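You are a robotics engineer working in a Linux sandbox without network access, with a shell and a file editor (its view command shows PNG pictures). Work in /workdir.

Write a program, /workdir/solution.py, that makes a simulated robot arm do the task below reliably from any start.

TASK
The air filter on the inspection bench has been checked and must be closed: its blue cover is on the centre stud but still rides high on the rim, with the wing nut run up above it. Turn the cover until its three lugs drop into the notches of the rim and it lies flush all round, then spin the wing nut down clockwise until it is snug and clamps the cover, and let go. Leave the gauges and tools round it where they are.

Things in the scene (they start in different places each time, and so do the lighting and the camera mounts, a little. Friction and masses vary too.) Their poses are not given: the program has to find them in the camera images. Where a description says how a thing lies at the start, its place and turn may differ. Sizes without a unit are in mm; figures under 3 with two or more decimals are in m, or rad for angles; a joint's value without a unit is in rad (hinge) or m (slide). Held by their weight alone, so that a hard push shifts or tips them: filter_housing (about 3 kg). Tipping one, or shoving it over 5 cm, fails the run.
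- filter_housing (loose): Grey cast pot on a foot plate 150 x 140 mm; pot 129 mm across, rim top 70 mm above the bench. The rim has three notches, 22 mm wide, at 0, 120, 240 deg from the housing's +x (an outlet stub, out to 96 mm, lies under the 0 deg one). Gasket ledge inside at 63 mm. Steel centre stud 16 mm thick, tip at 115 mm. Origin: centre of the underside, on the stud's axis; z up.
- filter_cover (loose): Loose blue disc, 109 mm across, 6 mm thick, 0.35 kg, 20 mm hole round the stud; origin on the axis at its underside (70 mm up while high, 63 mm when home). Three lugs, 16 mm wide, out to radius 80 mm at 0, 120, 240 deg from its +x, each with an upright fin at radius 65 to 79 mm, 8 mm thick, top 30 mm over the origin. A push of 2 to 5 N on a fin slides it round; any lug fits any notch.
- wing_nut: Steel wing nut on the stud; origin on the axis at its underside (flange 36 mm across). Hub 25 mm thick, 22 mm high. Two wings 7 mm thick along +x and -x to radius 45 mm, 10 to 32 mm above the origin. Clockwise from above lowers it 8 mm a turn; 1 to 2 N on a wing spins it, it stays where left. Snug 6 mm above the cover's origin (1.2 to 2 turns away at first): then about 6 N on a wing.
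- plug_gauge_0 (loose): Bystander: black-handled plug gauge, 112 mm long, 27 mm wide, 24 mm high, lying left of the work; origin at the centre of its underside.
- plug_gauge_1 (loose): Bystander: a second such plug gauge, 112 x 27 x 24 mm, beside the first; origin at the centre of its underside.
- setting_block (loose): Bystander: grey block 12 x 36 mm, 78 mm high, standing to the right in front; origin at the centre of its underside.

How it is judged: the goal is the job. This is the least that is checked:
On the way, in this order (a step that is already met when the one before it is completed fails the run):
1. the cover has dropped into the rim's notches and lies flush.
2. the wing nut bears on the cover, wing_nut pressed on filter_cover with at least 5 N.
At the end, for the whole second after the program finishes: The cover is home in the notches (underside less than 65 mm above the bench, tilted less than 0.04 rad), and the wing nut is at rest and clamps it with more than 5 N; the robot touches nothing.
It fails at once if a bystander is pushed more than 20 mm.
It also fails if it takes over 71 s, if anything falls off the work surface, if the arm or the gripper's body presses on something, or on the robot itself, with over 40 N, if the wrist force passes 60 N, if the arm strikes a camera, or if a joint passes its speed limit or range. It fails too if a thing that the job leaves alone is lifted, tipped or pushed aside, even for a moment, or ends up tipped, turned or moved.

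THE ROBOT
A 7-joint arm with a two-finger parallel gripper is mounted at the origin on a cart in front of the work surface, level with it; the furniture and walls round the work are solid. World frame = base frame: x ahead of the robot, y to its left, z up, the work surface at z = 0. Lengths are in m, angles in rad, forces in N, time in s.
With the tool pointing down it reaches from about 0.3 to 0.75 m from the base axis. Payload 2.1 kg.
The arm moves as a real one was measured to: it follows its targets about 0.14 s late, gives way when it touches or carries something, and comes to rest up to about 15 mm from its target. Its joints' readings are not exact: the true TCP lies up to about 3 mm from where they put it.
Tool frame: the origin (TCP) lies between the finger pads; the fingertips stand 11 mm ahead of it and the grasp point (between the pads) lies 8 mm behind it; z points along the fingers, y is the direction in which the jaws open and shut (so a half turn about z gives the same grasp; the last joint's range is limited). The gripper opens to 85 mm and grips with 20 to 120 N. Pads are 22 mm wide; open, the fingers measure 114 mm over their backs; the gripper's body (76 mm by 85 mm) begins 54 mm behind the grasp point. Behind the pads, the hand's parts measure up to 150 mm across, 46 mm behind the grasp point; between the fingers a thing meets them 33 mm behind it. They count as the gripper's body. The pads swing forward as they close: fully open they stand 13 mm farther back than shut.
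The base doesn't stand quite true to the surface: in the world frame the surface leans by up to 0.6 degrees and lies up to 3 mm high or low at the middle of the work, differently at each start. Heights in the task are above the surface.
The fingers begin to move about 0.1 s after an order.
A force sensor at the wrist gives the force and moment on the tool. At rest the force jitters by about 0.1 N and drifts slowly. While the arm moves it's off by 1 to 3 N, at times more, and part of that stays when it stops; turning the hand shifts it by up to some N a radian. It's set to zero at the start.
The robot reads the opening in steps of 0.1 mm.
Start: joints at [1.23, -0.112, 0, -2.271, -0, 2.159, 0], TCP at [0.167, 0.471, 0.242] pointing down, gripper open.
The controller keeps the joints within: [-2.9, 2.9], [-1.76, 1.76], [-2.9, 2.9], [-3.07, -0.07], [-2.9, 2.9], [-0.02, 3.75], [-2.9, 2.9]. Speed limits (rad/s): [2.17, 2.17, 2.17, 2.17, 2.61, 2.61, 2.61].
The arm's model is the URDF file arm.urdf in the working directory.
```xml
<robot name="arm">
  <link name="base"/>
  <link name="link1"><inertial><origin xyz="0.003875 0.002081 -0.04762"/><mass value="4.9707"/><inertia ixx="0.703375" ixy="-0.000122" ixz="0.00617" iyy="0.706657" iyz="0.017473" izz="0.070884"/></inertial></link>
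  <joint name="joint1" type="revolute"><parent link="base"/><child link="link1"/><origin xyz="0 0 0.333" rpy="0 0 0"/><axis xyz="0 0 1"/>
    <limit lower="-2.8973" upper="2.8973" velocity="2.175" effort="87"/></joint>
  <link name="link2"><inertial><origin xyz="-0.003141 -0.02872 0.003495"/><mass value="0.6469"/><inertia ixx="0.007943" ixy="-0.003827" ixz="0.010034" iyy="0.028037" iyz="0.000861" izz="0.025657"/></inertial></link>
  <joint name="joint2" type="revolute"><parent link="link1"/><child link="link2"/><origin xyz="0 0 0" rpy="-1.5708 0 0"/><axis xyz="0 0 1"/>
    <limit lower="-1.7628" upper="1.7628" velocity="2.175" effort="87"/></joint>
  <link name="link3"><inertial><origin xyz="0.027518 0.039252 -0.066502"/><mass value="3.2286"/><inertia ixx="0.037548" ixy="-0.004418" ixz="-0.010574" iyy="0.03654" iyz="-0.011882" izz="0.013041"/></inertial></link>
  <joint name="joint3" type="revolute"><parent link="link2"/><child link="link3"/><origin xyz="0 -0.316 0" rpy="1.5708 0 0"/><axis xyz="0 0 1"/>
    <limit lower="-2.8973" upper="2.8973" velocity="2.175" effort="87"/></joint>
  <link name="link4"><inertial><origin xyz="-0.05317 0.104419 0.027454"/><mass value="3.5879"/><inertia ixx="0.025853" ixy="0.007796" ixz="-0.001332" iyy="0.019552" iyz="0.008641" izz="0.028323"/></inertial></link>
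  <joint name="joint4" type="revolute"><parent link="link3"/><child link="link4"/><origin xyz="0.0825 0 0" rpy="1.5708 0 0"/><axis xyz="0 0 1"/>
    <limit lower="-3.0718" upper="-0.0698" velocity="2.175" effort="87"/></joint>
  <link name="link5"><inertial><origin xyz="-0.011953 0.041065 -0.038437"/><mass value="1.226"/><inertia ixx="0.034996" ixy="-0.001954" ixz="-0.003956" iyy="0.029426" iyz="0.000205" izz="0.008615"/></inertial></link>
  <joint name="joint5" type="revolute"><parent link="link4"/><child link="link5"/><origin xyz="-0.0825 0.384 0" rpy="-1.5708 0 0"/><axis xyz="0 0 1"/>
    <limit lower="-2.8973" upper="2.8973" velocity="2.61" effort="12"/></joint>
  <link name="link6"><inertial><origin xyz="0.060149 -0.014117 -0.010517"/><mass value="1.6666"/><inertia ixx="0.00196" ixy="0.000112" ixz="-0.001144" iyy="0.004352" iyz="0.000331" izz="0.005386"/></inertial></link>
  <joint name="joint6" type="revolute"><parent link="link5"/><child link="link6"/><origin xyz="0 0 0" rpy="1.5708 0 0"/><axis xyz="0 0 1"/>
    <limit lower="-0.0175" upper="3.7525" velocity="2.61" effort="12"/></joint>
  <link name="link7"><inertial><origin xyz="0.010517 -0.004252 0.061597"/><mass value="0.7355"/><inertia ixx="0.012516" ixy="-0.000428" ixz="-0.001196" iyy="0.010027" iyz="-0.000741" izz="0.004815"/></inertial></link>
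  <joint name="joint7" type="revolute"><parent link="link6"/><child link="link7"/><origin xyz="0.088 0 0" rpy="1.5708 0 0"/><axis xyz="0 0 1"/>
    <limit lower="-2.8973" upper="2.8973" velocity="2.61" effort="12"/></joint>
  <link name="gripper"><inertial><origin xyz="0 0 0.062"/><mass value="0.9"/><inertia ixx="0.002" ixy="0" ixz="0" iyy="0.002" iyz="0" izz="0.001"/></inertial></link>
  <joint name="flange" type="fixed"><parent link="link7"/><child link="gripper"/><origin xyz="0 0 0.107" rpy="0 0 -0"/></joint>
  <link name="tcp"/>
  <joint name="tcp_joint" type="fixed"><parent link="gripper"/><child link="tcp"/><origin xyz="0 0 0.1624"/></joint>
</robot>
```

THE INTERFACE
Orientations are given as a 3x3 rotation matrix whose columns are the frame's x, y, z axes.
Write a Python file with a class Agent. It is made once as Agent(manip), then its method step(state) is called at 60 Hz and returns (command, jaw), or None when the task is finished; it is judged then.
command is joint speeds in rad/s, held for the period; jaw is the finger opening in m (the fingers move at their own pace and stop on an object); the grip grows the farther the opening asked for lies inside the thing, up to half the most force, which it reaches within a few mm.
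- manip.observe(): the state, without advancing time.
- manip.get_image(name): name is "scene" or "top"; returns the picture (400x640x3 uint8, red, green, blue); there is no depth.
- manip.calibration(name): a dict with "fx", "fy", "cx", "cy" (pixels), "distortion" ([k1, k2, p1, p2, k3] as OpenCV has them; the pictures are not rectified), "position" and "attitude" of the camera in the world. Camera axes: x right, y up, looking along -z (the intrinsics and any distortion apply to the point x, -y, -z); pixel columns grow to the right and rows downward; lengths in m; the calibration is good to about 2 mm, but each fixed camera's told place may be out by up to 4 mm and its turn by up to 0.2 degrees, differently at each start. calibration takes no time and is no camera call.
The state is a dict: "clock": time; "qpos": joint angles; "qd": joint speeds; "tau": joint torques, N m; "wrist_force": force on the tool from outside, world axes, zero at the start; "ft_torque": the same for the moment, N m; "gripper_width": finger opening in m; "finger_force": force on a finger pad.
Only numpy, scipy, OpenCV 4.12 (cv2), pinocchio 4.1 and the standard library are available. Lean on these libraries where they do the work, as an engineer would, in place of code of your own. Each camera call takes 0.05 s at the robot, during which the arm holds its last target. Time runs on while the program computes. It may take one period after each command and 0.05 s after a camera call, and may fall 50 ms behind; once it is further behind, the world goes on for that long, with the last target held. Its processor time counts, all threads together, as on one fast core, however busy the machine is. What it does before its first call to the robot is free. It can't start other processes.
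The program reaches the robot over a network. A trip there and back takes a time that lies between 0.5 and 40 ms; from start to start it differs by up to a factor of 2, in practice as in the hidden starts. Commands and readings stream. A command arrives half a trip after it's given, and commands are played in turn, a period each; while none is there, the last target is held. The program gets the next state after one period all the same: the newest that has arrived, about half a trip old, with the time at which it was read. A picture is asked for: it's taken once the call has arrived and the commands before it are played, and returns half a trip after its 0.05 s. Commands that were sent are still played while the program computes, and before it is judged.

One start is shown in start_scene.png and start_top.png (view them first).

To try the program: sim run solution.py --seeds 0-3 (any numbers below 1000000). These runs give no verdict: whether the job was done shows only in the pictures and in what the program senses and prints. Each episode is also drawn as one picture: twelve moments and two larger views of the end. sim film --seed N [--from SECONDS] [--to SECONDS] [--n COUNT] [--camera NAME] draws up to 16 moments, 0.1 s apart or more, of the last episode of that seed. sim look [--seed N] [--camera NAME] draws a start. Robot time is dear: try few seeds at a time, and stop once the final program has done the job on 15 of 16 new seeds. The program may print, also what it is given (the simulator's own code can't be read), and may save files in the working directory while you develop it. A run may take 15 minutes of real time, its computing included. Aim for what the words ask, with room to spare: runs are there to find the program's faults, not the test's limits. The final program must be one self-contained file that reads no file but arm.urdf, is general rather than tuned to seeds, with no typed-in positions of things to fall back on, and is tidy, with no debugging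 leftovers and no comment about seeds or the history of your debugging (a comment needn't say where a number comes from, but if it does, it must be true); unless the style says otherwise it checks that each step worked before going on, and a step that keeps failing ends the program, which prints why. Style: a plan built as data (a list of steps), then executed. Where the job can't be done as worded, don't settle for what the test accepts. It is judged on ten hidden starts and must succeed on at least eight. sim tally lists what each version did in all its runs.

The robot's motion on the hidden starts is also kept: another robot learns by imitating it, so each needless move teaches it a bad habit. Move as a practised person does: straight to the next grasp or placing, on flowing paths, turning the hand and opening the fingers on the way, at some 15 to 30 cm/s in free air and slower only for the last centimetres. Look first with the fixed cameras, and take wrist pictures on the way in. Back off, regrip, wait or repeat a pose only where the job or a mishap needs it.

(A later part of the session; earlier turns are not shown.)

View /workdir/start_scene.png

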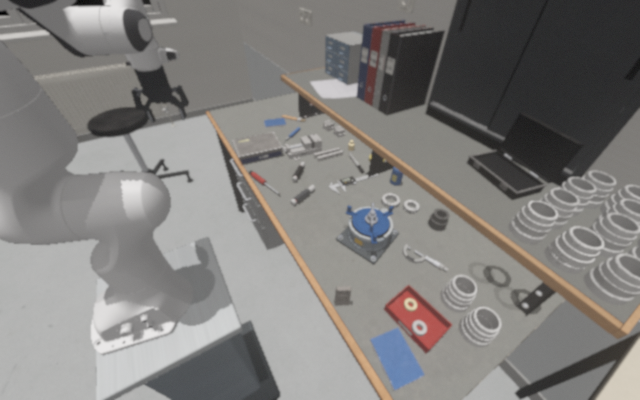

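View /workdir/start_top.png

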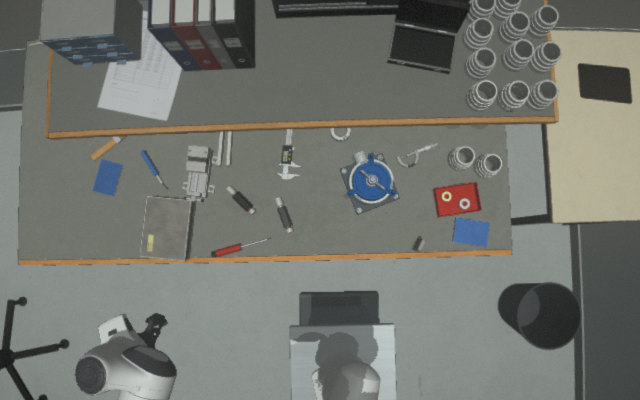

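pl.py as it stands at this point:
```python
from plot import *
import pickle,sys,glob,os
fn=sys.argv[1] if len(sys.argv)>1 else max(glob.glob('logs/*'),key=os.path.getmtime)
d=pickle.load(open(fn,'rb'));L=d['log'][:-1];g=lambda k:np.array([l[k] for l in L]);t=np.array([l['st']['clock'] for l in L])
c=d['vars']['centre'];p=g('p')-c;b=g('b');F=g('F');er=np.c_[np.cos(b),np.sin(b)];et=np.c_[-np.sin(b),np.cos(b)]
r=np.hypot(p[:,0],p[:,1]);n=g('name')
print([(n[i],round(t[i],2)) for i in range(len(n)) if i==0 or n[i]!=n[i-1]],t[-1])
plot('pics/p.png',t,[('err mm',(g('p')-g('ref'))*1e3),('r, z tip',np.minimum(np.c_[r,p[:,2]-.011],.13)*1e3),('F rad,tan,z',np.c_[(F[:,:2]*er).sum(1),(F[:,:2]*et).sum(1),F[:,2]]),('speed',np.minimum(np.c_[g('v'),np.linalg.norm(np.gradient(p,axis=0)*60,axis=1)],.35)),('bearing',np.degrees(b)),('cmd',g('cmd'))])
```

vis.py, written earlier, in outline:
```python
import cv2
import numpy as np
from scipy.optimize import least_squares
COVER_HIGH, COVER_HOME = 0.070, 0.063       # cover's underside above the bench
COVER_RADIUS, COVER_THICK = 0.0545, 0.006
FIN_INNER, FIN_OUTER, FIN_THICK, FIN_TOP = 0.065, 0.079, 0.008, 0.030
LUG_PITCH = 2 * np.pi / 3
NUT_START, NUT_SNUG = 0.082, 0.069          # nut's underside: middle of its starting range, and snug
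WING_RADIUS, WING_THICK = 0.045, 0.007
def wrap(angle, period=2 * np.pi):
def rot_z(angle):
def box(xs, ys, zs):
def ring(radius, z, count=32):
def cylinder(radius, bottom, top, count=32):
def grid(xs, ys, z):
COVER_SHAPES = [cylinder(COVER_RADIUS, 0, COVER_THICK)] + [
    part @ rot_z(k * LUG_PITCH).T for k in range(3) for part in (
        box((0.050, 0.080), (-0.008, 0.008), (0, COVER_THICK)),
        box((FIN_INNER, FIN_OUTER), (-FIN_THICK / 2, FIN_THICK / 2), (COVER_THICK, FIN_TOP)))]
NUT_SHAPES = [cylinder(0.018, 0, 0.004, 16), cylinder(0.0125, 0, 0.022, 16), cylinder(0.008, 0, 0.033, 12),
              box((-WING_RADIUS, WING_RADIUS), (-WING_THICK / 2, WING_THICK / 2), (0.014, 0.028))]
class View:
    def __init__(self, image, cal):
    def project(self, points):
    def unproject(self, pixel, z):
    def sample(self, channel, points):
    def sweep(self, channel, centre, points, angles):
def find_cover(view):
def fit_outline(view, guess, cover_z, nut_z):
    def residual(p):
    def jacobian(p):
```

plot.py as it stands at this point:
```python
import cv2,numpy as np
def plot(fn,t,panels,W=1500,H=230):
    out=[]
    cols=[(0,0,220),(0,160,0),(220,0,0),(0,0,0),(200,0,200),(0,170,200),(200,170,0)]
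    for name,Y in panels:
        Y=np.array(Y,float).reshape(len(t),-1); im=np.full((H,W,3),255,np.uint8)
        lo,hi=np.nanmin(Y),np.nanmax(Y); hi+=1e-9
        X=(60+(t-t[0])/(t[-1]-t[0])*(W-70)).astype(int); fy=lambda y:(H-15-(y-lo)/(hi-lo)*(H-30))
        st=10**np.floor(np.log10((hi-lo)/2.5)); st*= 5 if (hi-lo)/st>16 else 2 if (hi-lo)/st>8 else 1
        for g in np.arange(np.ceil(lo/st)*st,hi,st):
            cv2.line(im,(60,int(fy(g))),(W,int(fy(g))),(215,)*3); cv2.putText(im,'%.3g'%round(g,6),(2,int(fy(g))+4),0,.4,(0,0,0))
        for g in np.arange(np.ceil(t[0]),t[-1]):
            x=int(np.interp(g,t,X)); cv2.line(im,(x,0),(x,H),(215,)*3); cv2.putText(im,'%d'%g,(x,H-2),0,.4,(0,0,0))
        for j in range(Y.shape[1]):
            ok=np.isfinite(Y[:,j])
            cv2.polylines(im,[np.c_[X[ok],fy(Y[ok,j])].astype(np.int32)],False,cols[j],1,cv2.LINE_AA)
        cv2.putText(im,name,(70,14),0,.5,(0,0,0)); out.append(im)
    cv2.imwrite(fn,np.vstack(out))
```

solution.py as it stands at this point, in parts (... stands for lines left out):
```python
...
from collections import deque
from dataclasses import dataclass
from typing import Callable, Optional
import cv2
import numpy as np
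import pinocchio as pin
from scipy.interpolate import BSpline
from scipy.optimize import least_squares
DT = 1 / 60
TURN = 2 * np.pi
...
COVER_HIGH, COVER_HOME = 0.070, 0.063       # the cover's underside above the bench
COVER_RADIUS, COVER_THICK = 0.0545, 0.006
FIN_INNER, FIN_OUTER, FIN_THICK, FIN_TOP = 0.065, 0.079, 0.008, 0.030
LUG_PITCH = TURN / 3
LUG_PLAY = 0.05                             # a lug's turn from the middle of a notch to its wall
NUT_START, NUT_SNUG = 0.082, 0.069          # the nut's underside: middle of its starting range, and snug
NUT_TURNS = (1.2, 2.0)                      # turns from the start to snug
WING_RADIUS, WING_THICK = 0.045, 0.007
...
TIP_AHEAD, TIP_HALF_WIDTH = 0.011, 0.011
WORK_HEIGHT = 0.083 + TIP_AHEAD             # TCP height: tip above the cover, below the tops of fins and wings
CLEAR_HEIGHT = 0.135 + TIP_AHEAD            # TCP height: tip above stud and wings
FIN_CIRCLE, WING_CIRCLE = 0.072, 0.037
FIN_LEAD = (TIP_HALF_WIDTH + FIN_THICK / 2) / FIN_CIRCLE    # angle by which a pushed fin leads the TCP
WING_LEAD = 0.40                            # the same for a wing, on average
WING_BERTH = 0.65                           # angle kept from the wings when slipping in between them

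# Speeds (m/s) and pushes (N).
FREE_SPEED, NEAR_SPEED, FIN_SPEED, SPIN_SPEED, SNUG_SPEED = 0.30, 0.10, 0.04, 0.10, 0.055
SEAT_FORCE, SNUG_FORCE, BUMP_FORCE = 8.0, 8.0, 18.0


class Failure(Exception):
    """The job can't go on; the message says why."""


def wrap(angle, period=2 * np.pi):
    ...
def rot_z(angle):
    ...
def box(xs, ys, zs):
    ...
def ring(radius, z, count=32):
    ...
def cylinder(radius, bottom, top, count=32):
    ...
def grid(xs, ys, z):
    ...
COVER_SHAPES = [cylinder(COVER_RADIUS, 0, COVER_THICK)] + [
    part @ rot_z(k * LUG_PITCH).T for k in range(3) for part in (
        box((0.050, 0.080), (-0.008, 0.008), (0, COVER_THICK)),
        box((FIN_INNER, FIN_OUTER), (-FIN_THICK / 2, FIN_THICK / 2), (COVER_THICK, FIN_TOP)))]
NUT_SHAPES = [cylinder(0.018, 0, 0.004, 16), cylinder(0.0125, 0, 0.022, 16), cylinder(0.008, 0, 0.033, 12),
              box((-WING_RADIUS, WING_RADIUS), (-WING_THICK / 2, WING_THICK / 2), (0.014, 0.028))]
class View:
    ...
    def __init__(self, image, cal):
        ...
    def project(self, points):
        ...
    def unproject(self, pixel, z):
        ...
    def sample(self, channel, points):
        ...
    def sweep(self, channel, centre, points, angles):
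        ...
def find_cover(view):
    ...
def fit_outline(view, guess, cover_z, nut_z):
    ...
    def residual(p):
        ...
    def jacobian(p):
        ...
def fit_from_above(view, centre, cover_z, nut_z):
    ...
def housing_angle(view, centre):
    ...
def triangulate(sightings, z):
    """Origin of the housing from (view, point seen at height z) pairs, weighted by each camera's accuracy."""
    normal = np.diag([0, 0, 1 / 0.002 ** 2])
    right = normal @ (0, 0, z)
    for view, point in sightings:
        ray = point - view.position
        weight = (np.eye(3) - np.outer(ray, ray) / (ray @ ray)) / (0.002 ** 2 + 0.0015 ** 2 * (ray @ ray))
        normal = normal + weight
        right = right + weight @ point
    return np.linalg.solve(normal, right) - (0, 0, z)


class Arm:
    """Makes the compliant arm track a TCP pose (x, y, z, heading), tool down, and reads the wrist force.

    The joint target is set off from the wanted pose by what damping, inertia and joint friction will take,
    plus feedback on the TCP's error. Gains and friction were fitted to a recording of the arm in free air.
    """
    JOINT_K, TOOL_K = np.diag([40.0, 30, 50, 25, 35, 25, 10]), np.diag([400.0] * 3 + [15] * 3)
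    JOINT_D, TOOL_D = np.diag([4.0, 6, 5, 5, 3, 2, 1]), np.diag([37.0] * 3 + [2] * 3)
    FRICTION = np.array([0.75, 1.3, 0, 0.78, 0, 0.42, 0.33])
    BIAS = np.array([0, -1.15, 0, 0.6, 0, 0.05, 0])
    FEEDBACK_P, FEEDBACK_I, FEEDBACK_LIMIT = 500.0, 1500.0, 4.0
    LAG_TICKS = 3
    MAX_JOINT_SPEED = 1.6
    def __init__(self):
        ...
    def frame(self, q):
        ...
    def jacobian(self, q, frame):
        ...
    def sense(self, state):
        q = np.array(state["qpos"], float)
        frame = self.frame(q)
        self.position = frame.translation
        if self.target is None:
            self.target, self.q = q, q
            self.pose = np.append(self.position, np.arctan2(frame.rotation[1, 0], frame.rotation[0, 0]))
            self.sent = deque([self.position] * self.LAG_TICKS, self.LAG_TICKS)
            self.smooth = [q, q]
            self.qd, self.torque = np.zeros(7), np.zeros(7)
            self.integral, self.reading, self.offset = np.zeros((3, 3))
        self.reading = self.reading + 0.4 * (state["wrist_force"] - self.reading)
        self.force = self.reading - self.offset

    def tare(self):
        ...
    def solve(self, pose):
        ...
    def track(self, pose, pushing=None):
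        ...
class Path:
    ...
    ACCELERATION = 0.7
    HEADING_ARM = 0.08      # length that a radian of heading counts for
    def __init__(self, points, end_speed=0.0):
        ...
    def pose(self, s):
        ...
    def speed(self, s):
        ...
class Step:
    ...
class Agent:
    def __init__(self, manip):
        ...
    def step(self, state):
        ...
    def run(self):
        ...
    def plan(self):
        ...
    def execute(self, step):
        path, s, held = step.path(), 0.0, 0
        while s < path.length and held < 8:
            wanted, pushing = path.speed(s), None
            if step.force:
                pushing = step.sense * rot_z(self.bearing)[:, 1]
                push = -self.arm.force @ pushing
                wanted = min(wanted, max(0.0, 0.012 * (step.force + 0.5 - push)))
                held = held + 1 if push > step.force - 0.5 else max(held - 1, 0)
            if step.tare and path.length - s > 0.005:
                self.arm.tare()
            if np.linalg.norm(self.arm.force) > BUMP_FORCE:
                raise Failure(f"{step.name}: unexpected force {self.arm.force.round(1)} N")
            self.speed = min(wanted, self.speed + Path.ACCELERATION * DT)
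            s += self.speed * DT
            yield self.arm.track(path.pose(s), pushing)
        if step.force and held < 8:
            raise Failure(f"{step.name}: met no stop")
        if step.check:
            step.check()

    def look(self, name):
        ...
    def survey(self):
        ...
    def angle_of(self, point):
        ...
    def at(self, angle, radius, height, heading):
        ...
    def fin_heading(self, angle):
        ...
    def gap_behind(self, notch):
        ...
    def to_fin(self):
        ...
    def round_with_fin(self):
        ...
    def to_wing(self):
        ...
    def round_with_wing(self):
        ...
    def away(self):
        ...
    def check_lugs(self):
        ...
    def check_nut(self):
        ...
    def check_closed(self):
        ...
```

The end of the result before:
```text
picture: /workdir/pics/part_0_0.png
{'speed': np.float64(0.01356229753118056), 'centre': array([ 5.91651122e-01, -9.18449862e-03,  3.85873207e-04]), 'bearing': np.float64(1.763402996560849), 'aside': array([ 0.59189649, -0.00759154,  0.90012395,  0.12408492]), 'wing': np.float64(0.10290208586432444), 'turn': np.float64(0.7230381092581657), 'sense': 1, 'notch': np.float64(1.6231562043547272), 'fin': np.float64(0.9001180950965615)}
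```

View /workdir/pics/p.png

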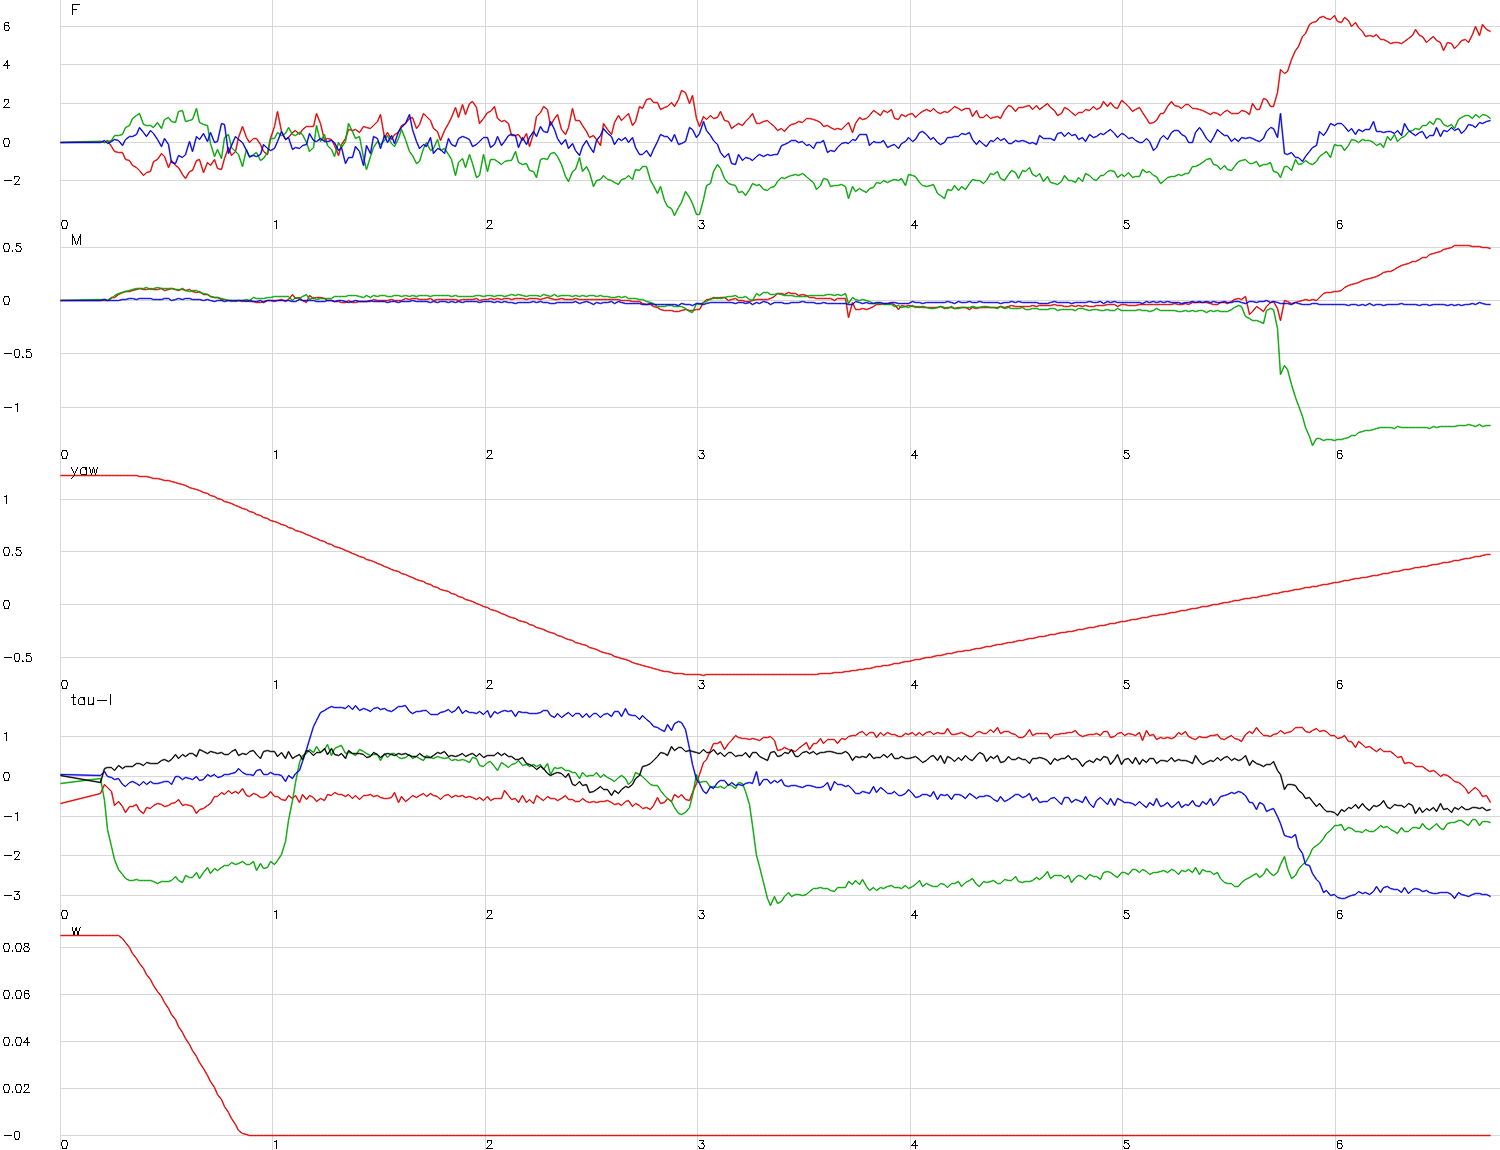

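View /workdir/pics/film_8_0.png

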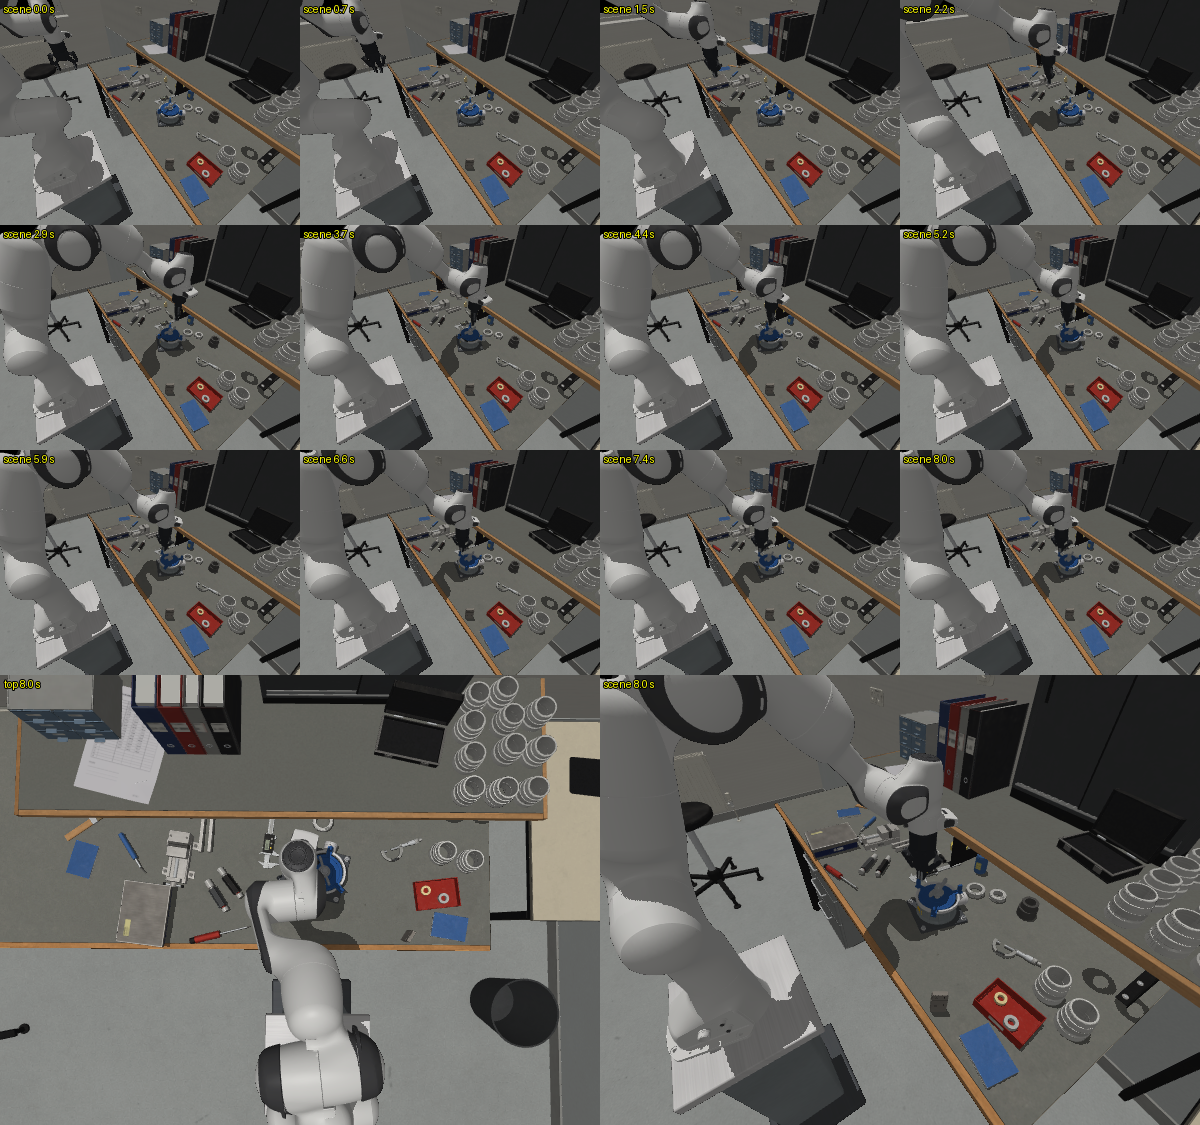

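```bash
cd /workdir; python3 -c "
import cv2
a=cv2.imread('pics/film_8_0.png');print(a.shape, cv2.imread('pics/part_0_0.png').shape)
cv2.imwrite('pics/z.png',np:=cv2.hconcat([cv2.resize(a[820:930,260:370],None,fx=7,fy=7,interpolation=2),cv2.resize(a[840:950,885:995],None,fx=7,fy=7,interpolation=2)]))"; sim film --seed 0 --from 5.3 --to 6.8 --n 4
```

View /workdir/pics/z.png

View /workdir/pics/part_0_0.png

```text
(1125, 1200, 3) (675, 1200, 3)
picture: /workdir/pics/part_1_0.png
```

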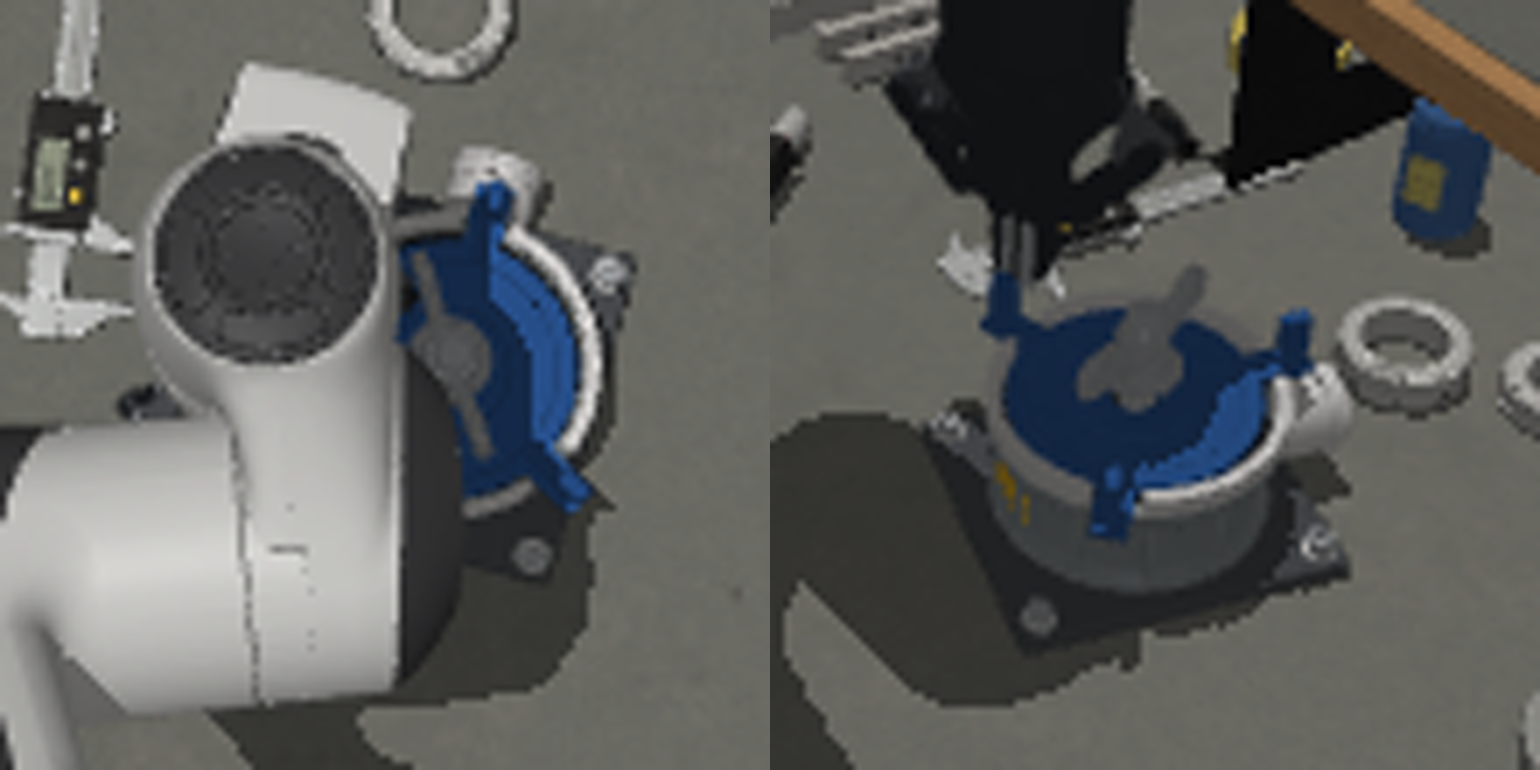

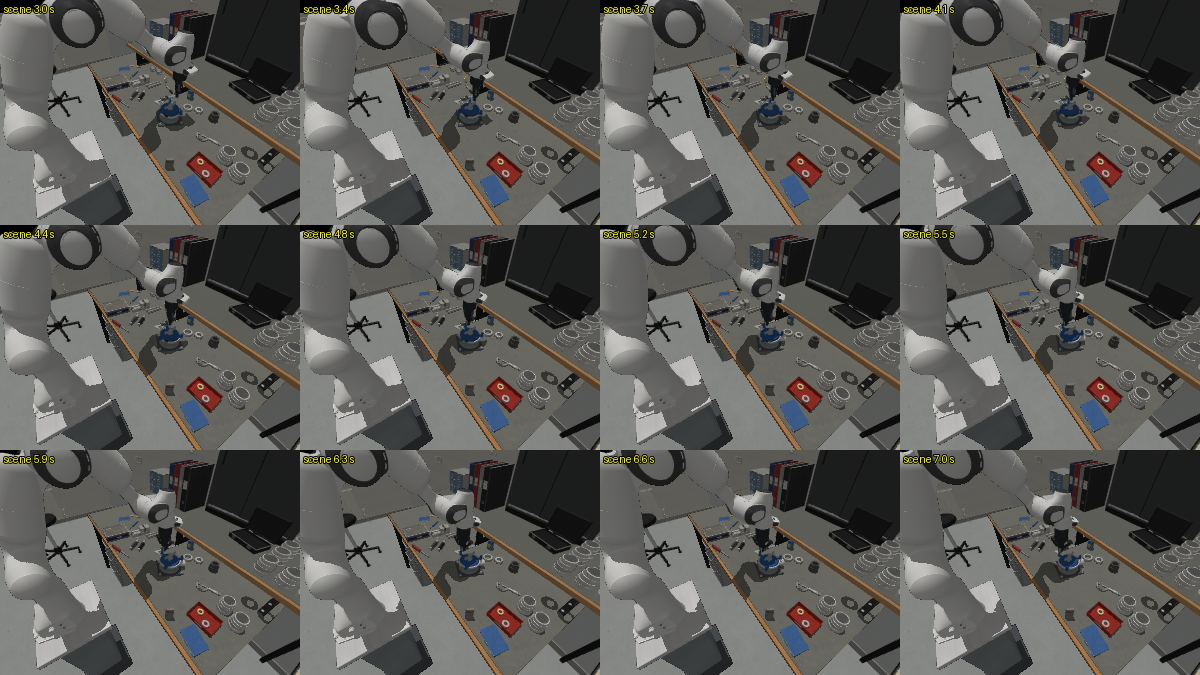

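```bash
cd /workdir; python3 - <<'E'
s=open('base.py').read()
s=s.replace('''        self.reading = self.reading + 0.4 * (state["wrist_force"] - self.reading)
''','''        moment = state["ft_torque"]
        force = np.array([-moment[1] / self.LEVER, moment[0] / self.LEVER, state["wrist_force"][2]])
        self.reading = self.reading + 0.5 * (force - self.reading)
''').replace("    LAG_TICKS = 3","    LEVER = 0.27\n    LAG_TICKS = 3").replace("= 8.0, 8.0, 18.0","= 3.0, 6.0, 18.0")
open('base.py','w').write(s)
s=open('top.py').read()
s=s.replace("0.012 * (step.force + 0.5 - push)","0.02 * (step.force + 0.5 - push)").replace("            if step.tare and path.length - s > 0.005:\n                self.arm.tare()\n","")
open('top.py','w').write(s)
E
cat base.py top.py > solution.py; cat solution.py logwrap.py > dev.py; sim run dev.py --seeds 0; python3 pl.py
cat > ims.py <<'E'
import pickle,sys,glob,os,cv2,numpy as np
from vis import View
fns=sorted(glob.glob('logs/*'),key=os.path.getmtime)[-int(sys.argv[1]):]
rows=[]
for fn in fns:
    d=pickle.load(open(fn,'rb'));r=[];print(fn)
    for i,n,im,cal in d['ims']:
        x,y=View(im,cal).project(d['vars']['centre']+(0,0,.06)).astype(int)
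        r.append(cv2.resize(im[y-42:y+42,x-42:x+42,::-1],None,fx=4,fy=4,interpolation=2))
    r=(r+[r[0]*0]*5)[:5]
    rows.append(np.hstack(r))
cv2.imwrite('pics/z.png',np.vstack(rows))
E
python3 ims.py 1
```

View /workdir/pics/p.png

View /workdir/pics/z.png

```text
seed 0: ran (14.22 s)
  peaks (forces smoothed over 0.04 s; joint_speed as a share of its limit): {'wrist_N': 7.37, 'joint_speed': 0.29}
  printed:
    turn 41.427032087611785 notch 93.00000000000004 miss -1.0124384768038068
    turns 1.5912833383983647
    The filter is closed.
    /workdir/logs/4338_514.pkl
seed 0 drawn, picture: /workdir/pics/film_9_0.png
1 run
[(np.str_('come down behind a fin'), np.float64(0.0)), (np.str_('turn the cover'), np.float64(3.25)), (np.str_('slip in behind a wing'), np.float64(5.85)), (np.str_('spin the nut down'), np.float64(6.47)), (np.str_('let go'), np.float64(12.02))] 12.8
logs/4338_514.pkl
```

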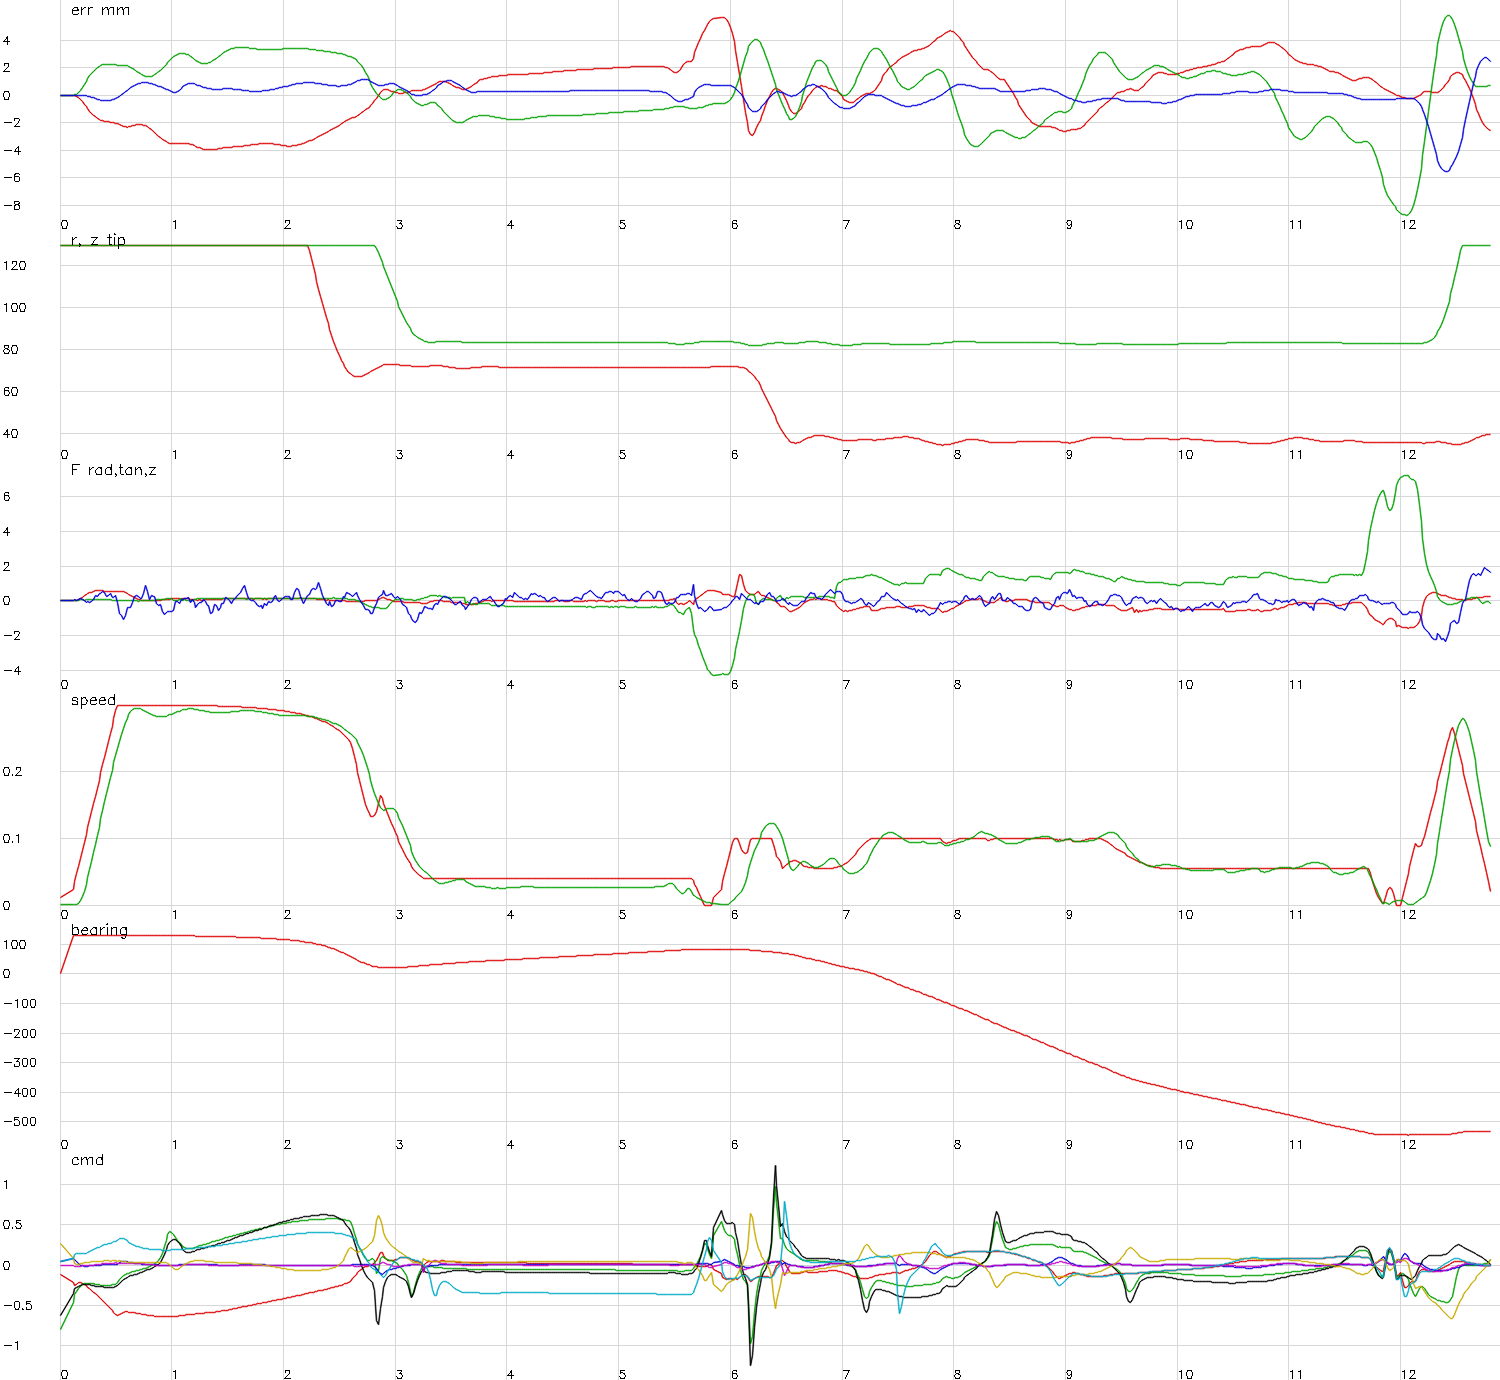

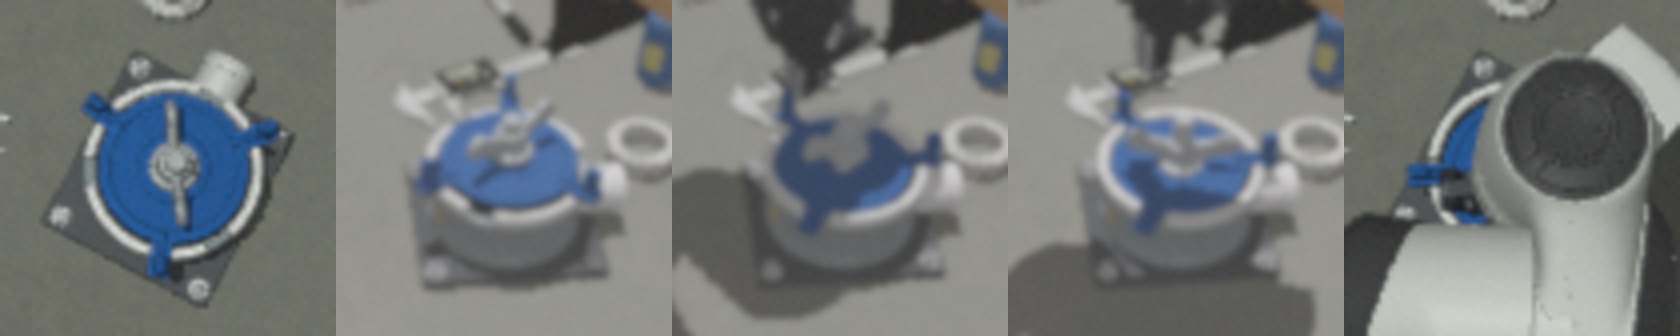

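```bash
cd /workdir; sim run dev.py --seeds 1-3; cat > det.py <<'E'
from plot import *
import pickle,sys,glob,os
fns=sorted(glob.glob('logs/*'),key=os.path.getmtime)[-int(sys.argv[1]):]
ims=[]
for fn in fns:
  d=pickle.load(open(fn,'rb'));L=d['log'][:-1];g=lambda k:np.array([l[k] for l in L]);t=np.array([l['st']['clock'] for l in L])
  c=d['vars']['centre'];p=g('p')-c;b=g('b');F=g('F');er=np.c_[np.cos(b),np.sin(b)];et=np.c_[-np.sin(b),np.cos(b)]
  r=np.hypot(p[:,0],p[:,1]);n=g('name');Mz=np.array([l['st']['ft_torque'][2] for l in L]);Ft=(F[:,:2]*et).sum(1);row=[]
  for nm,a,z in (('turn the cover',170,25),('spin the nut down',70,25)):
    i=np.nonzero(n==nm)[0]; i=i[-1] if len(i) else len(t)-26; s=slice(i-a,i+z)
    plot('pics/p.png',t[s],[(fn+' Fr,Ft,Fz,tq/.04,arc mm',np.c_[(F[:,:2]*er).sum(1),Ft,F[:,2],(Ft*r+Mz)/r.clip(.04),np.clip((b-b[i])*r*1e3,-8,8)][s])],W=750,H=260);row.append(cv2.imread('pics/p.png'))
  ims.append(np.hstack(row))
cv2.imwrite('pics/p.png',np.vstack(ims))
E
python3 det.py 4; python3 ims.py 4
```

View /workdir/pics/p.png

View /workdir/pics/z.png

```text
seed 1: ran (14.82 s)
  peaks (forces smoothed over 0.04 s; joint_speed as a share of its limit): {'wrist_N': 7.01, 'joint_speed': 0.41}
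  printed:
    turn -53.02551501263735 notch 145.0 miss -2.175930246866517
    turns 1.5900555487263983
    The filter is closed.
    /workdir/logs/4473_484.pkl
seed 2: ran (13.12 s, 0.07 s of it while the program computed)
  peaks (forces smoothed over 0.04 s; joint_speed as a share of its limit): {'wrist_N': 6.61, 'joint_speed': 0.34}
  printed:
    turn -21.006389824285502 notch 97.0 miss 0.11687689191712877
    turns 1.792961996425479
    The filter is closed.
    /workdir/logs/4178_313.pkl
seed 3: ran (13.37 s)
  peaks (forces smoothed over 0.04 s; joint_speed as a share of its limit): {'wrist_N': 6.49, 'joint_speed': 0.33}
  printed:
    turn -30.923551382211873 notch 244.99999999999991 miss -0.6015354921566414
    turns 1.4524383378095145
    The filter is closed.
    /workdir/logs/4218_365.pkl
seed 1 drawn, picture: /workdir/pics/film_12_1.png
seed 2 drawn, picture: /workdir/pics/film_12_2.png
seed 3 drawn, picture: /workdir/pics/film_12_3.png
3 run
logs/4338_514.pkl
logs/4218_365.pkl
logs/4473_484.pkl
logs/4178_313.pkl
```

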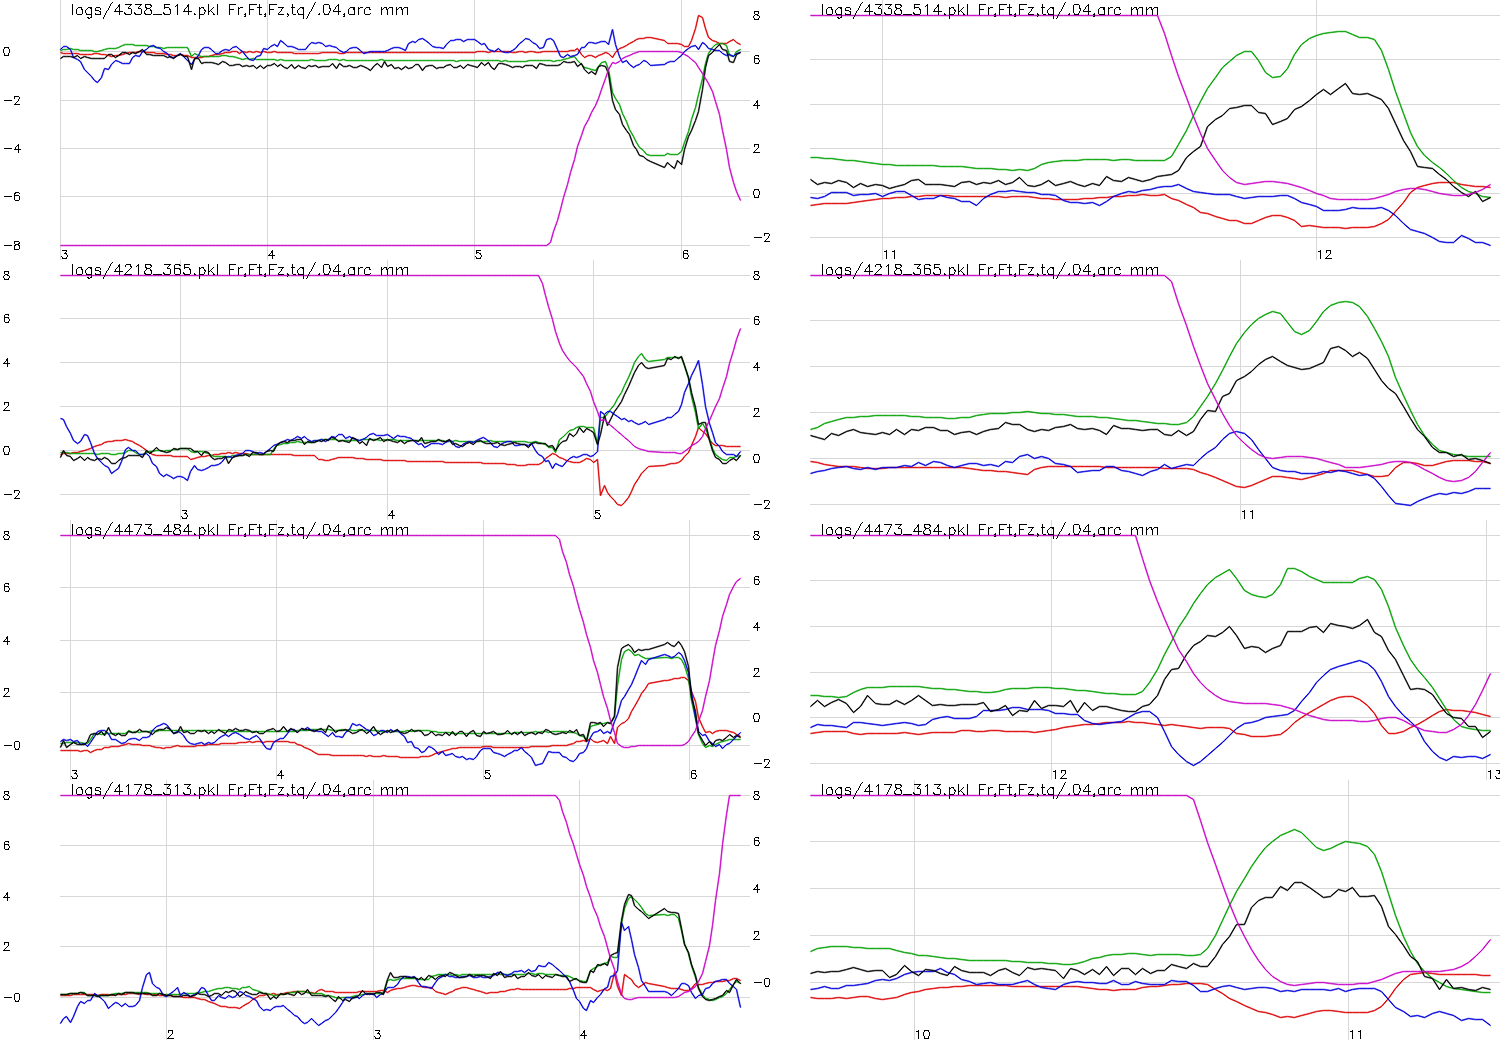

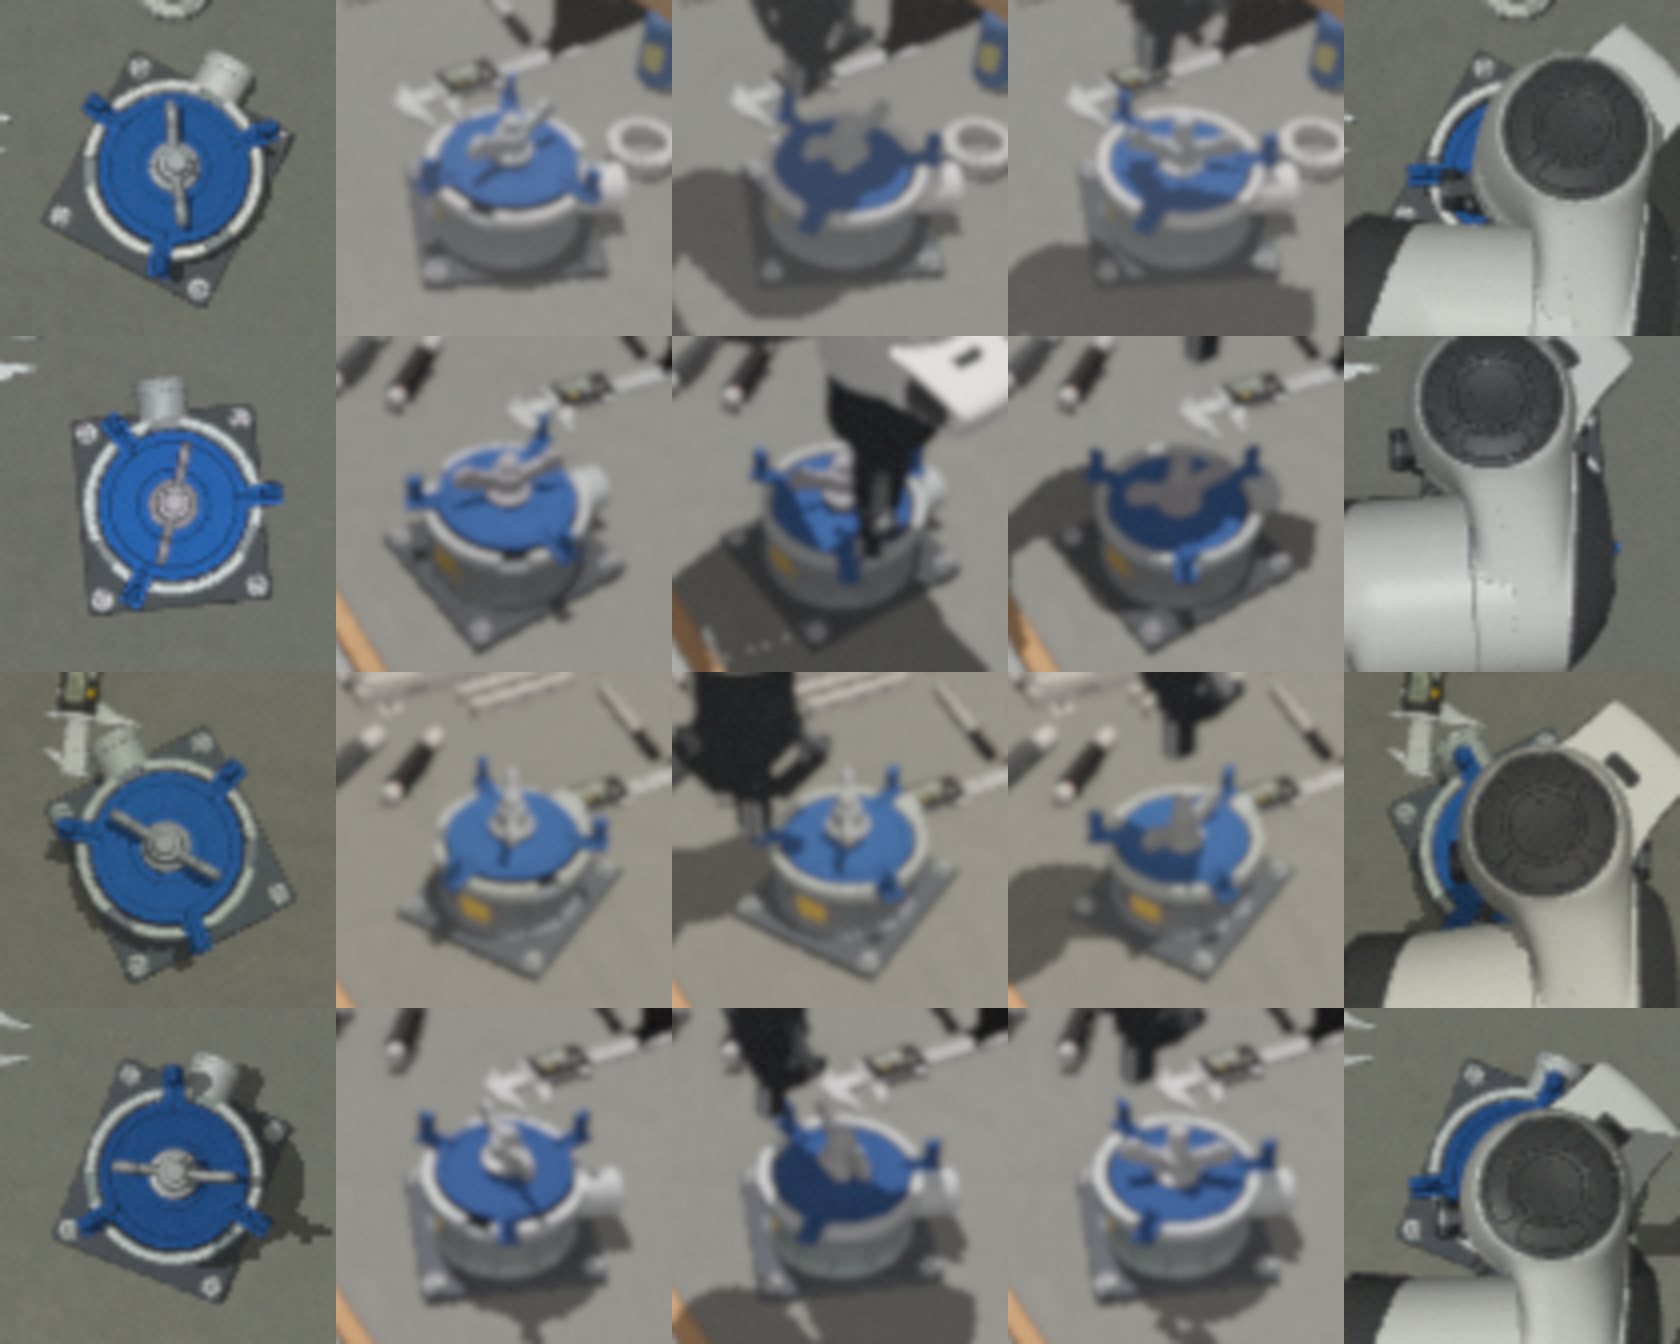

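```bash
cd /workdir; cat > tv2.py <<'E'
import pickle,glob,os,sys,numpy as np,cv2
import solution as S
for mode in (0,1,2):
  print(mode)
  for fn in sorted(glob.glob('logs/*'),key=os.path.getmtime):
    d=pickle.load(open(fn,'rb'));V=[]
    for i,n,im,cal in d['ims']:
        v=S.View(im,cal);f=im.astype(np.float32)
        if mode==1: v.blue=200*(f[...,2]-f[...,0])/(f[...,2]+f[...,0]+20)
        if mode==2: v.blue=160*(f[...,2]-f[...,0])/(f[...,2]+20)
        V.append(v)
    c,s=S.find_cover(V[0]);a,m=S.fit_from_above(V[0],c,.07,.082);b,m2=S.fit_outline(V[1],a,.07,.082)
    v=d['vars'];e,m3=S.fit_outline(V[3],np.r_[b[:2],v['notch'],d['log'][-55]['b']-.35],.063,.069)
    ray=np.r_[b[:2],.07]-V[1].position;sh=e[:2]-b[:2]
    print(round(s,2),(a[:2]*1e3).round(1),((b-a)[:2]*1e3).round(1),np.round([m,m2,m3],3),(sh*1e3).round(1),'rise',round(sh@ray[:2]/(ray[:2]@ray[:2])*-ray[2]*1e3,1),np.degrees(e[2]-v['notch']).round(1))
E
python3 tv2.py
```

```text
0
0.83 [592.2 -10.5] [-0.3  2.9] [0.983 0.903 0.859] [-1.  1.] rise 0.1 -0.7
0.84 [498.1   9.5] [-1.3 -0.2] [0.982 0.93  0.899] [-1.1 -0.1] rise -0.7 -0.7
0.83 [533.7  94.8] [ 3.8 -5.8] [0.977 0.921 0.884] [1.4 1.7] rise 1.9 0.2
0.83 [514.6   6.9] [-6.3  1. ] [0.978 0.892 0.882] [ 1.5 -0. ] rise 0.8 -0.7
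1
0.83 [591.9 -10.4] [-0.4  2.7] [0.989 0.904 0.865] [-0.2  1. ] rise 0.6 -0.7
0.84 [498.1   9.5] [-1.7 -0.4] [0.991 0.935 0.868] [-0.5  0.7] rise 0.3 -0.7
0.83 [533.8  94.7] [ 3.5 -6.4] [0.986 0.937 0.895] [1.5 2.2] rise 2.4 0.3
0.83 [514.5   6.8] [-6.4  0.7] [0.985 0.914 0.851] [1.6 0.6] rise 1.4 -0.7
2
0.83 [592.  -10.4] [-0.7  2.7] [0.987 0.908 0.861] [-0.2  0.9] rise 0.5 -0.7
0.84 [498.2   9.5] [-1.6 -0.4] [0.986 0.943 0.894] [-0.9  0.6] rise -0.0 -0.8
0.83 [533.8  94.7] [ 3.5 -6.3] [0.976 0.936 0.896] [1.4 2.3] rise 2.4 0.3
0.83 [514.5   6.8] [-6.3  0.6] [0.977 0.918 0.865] [1.5 0.8] rise 1.4 -0.7
```

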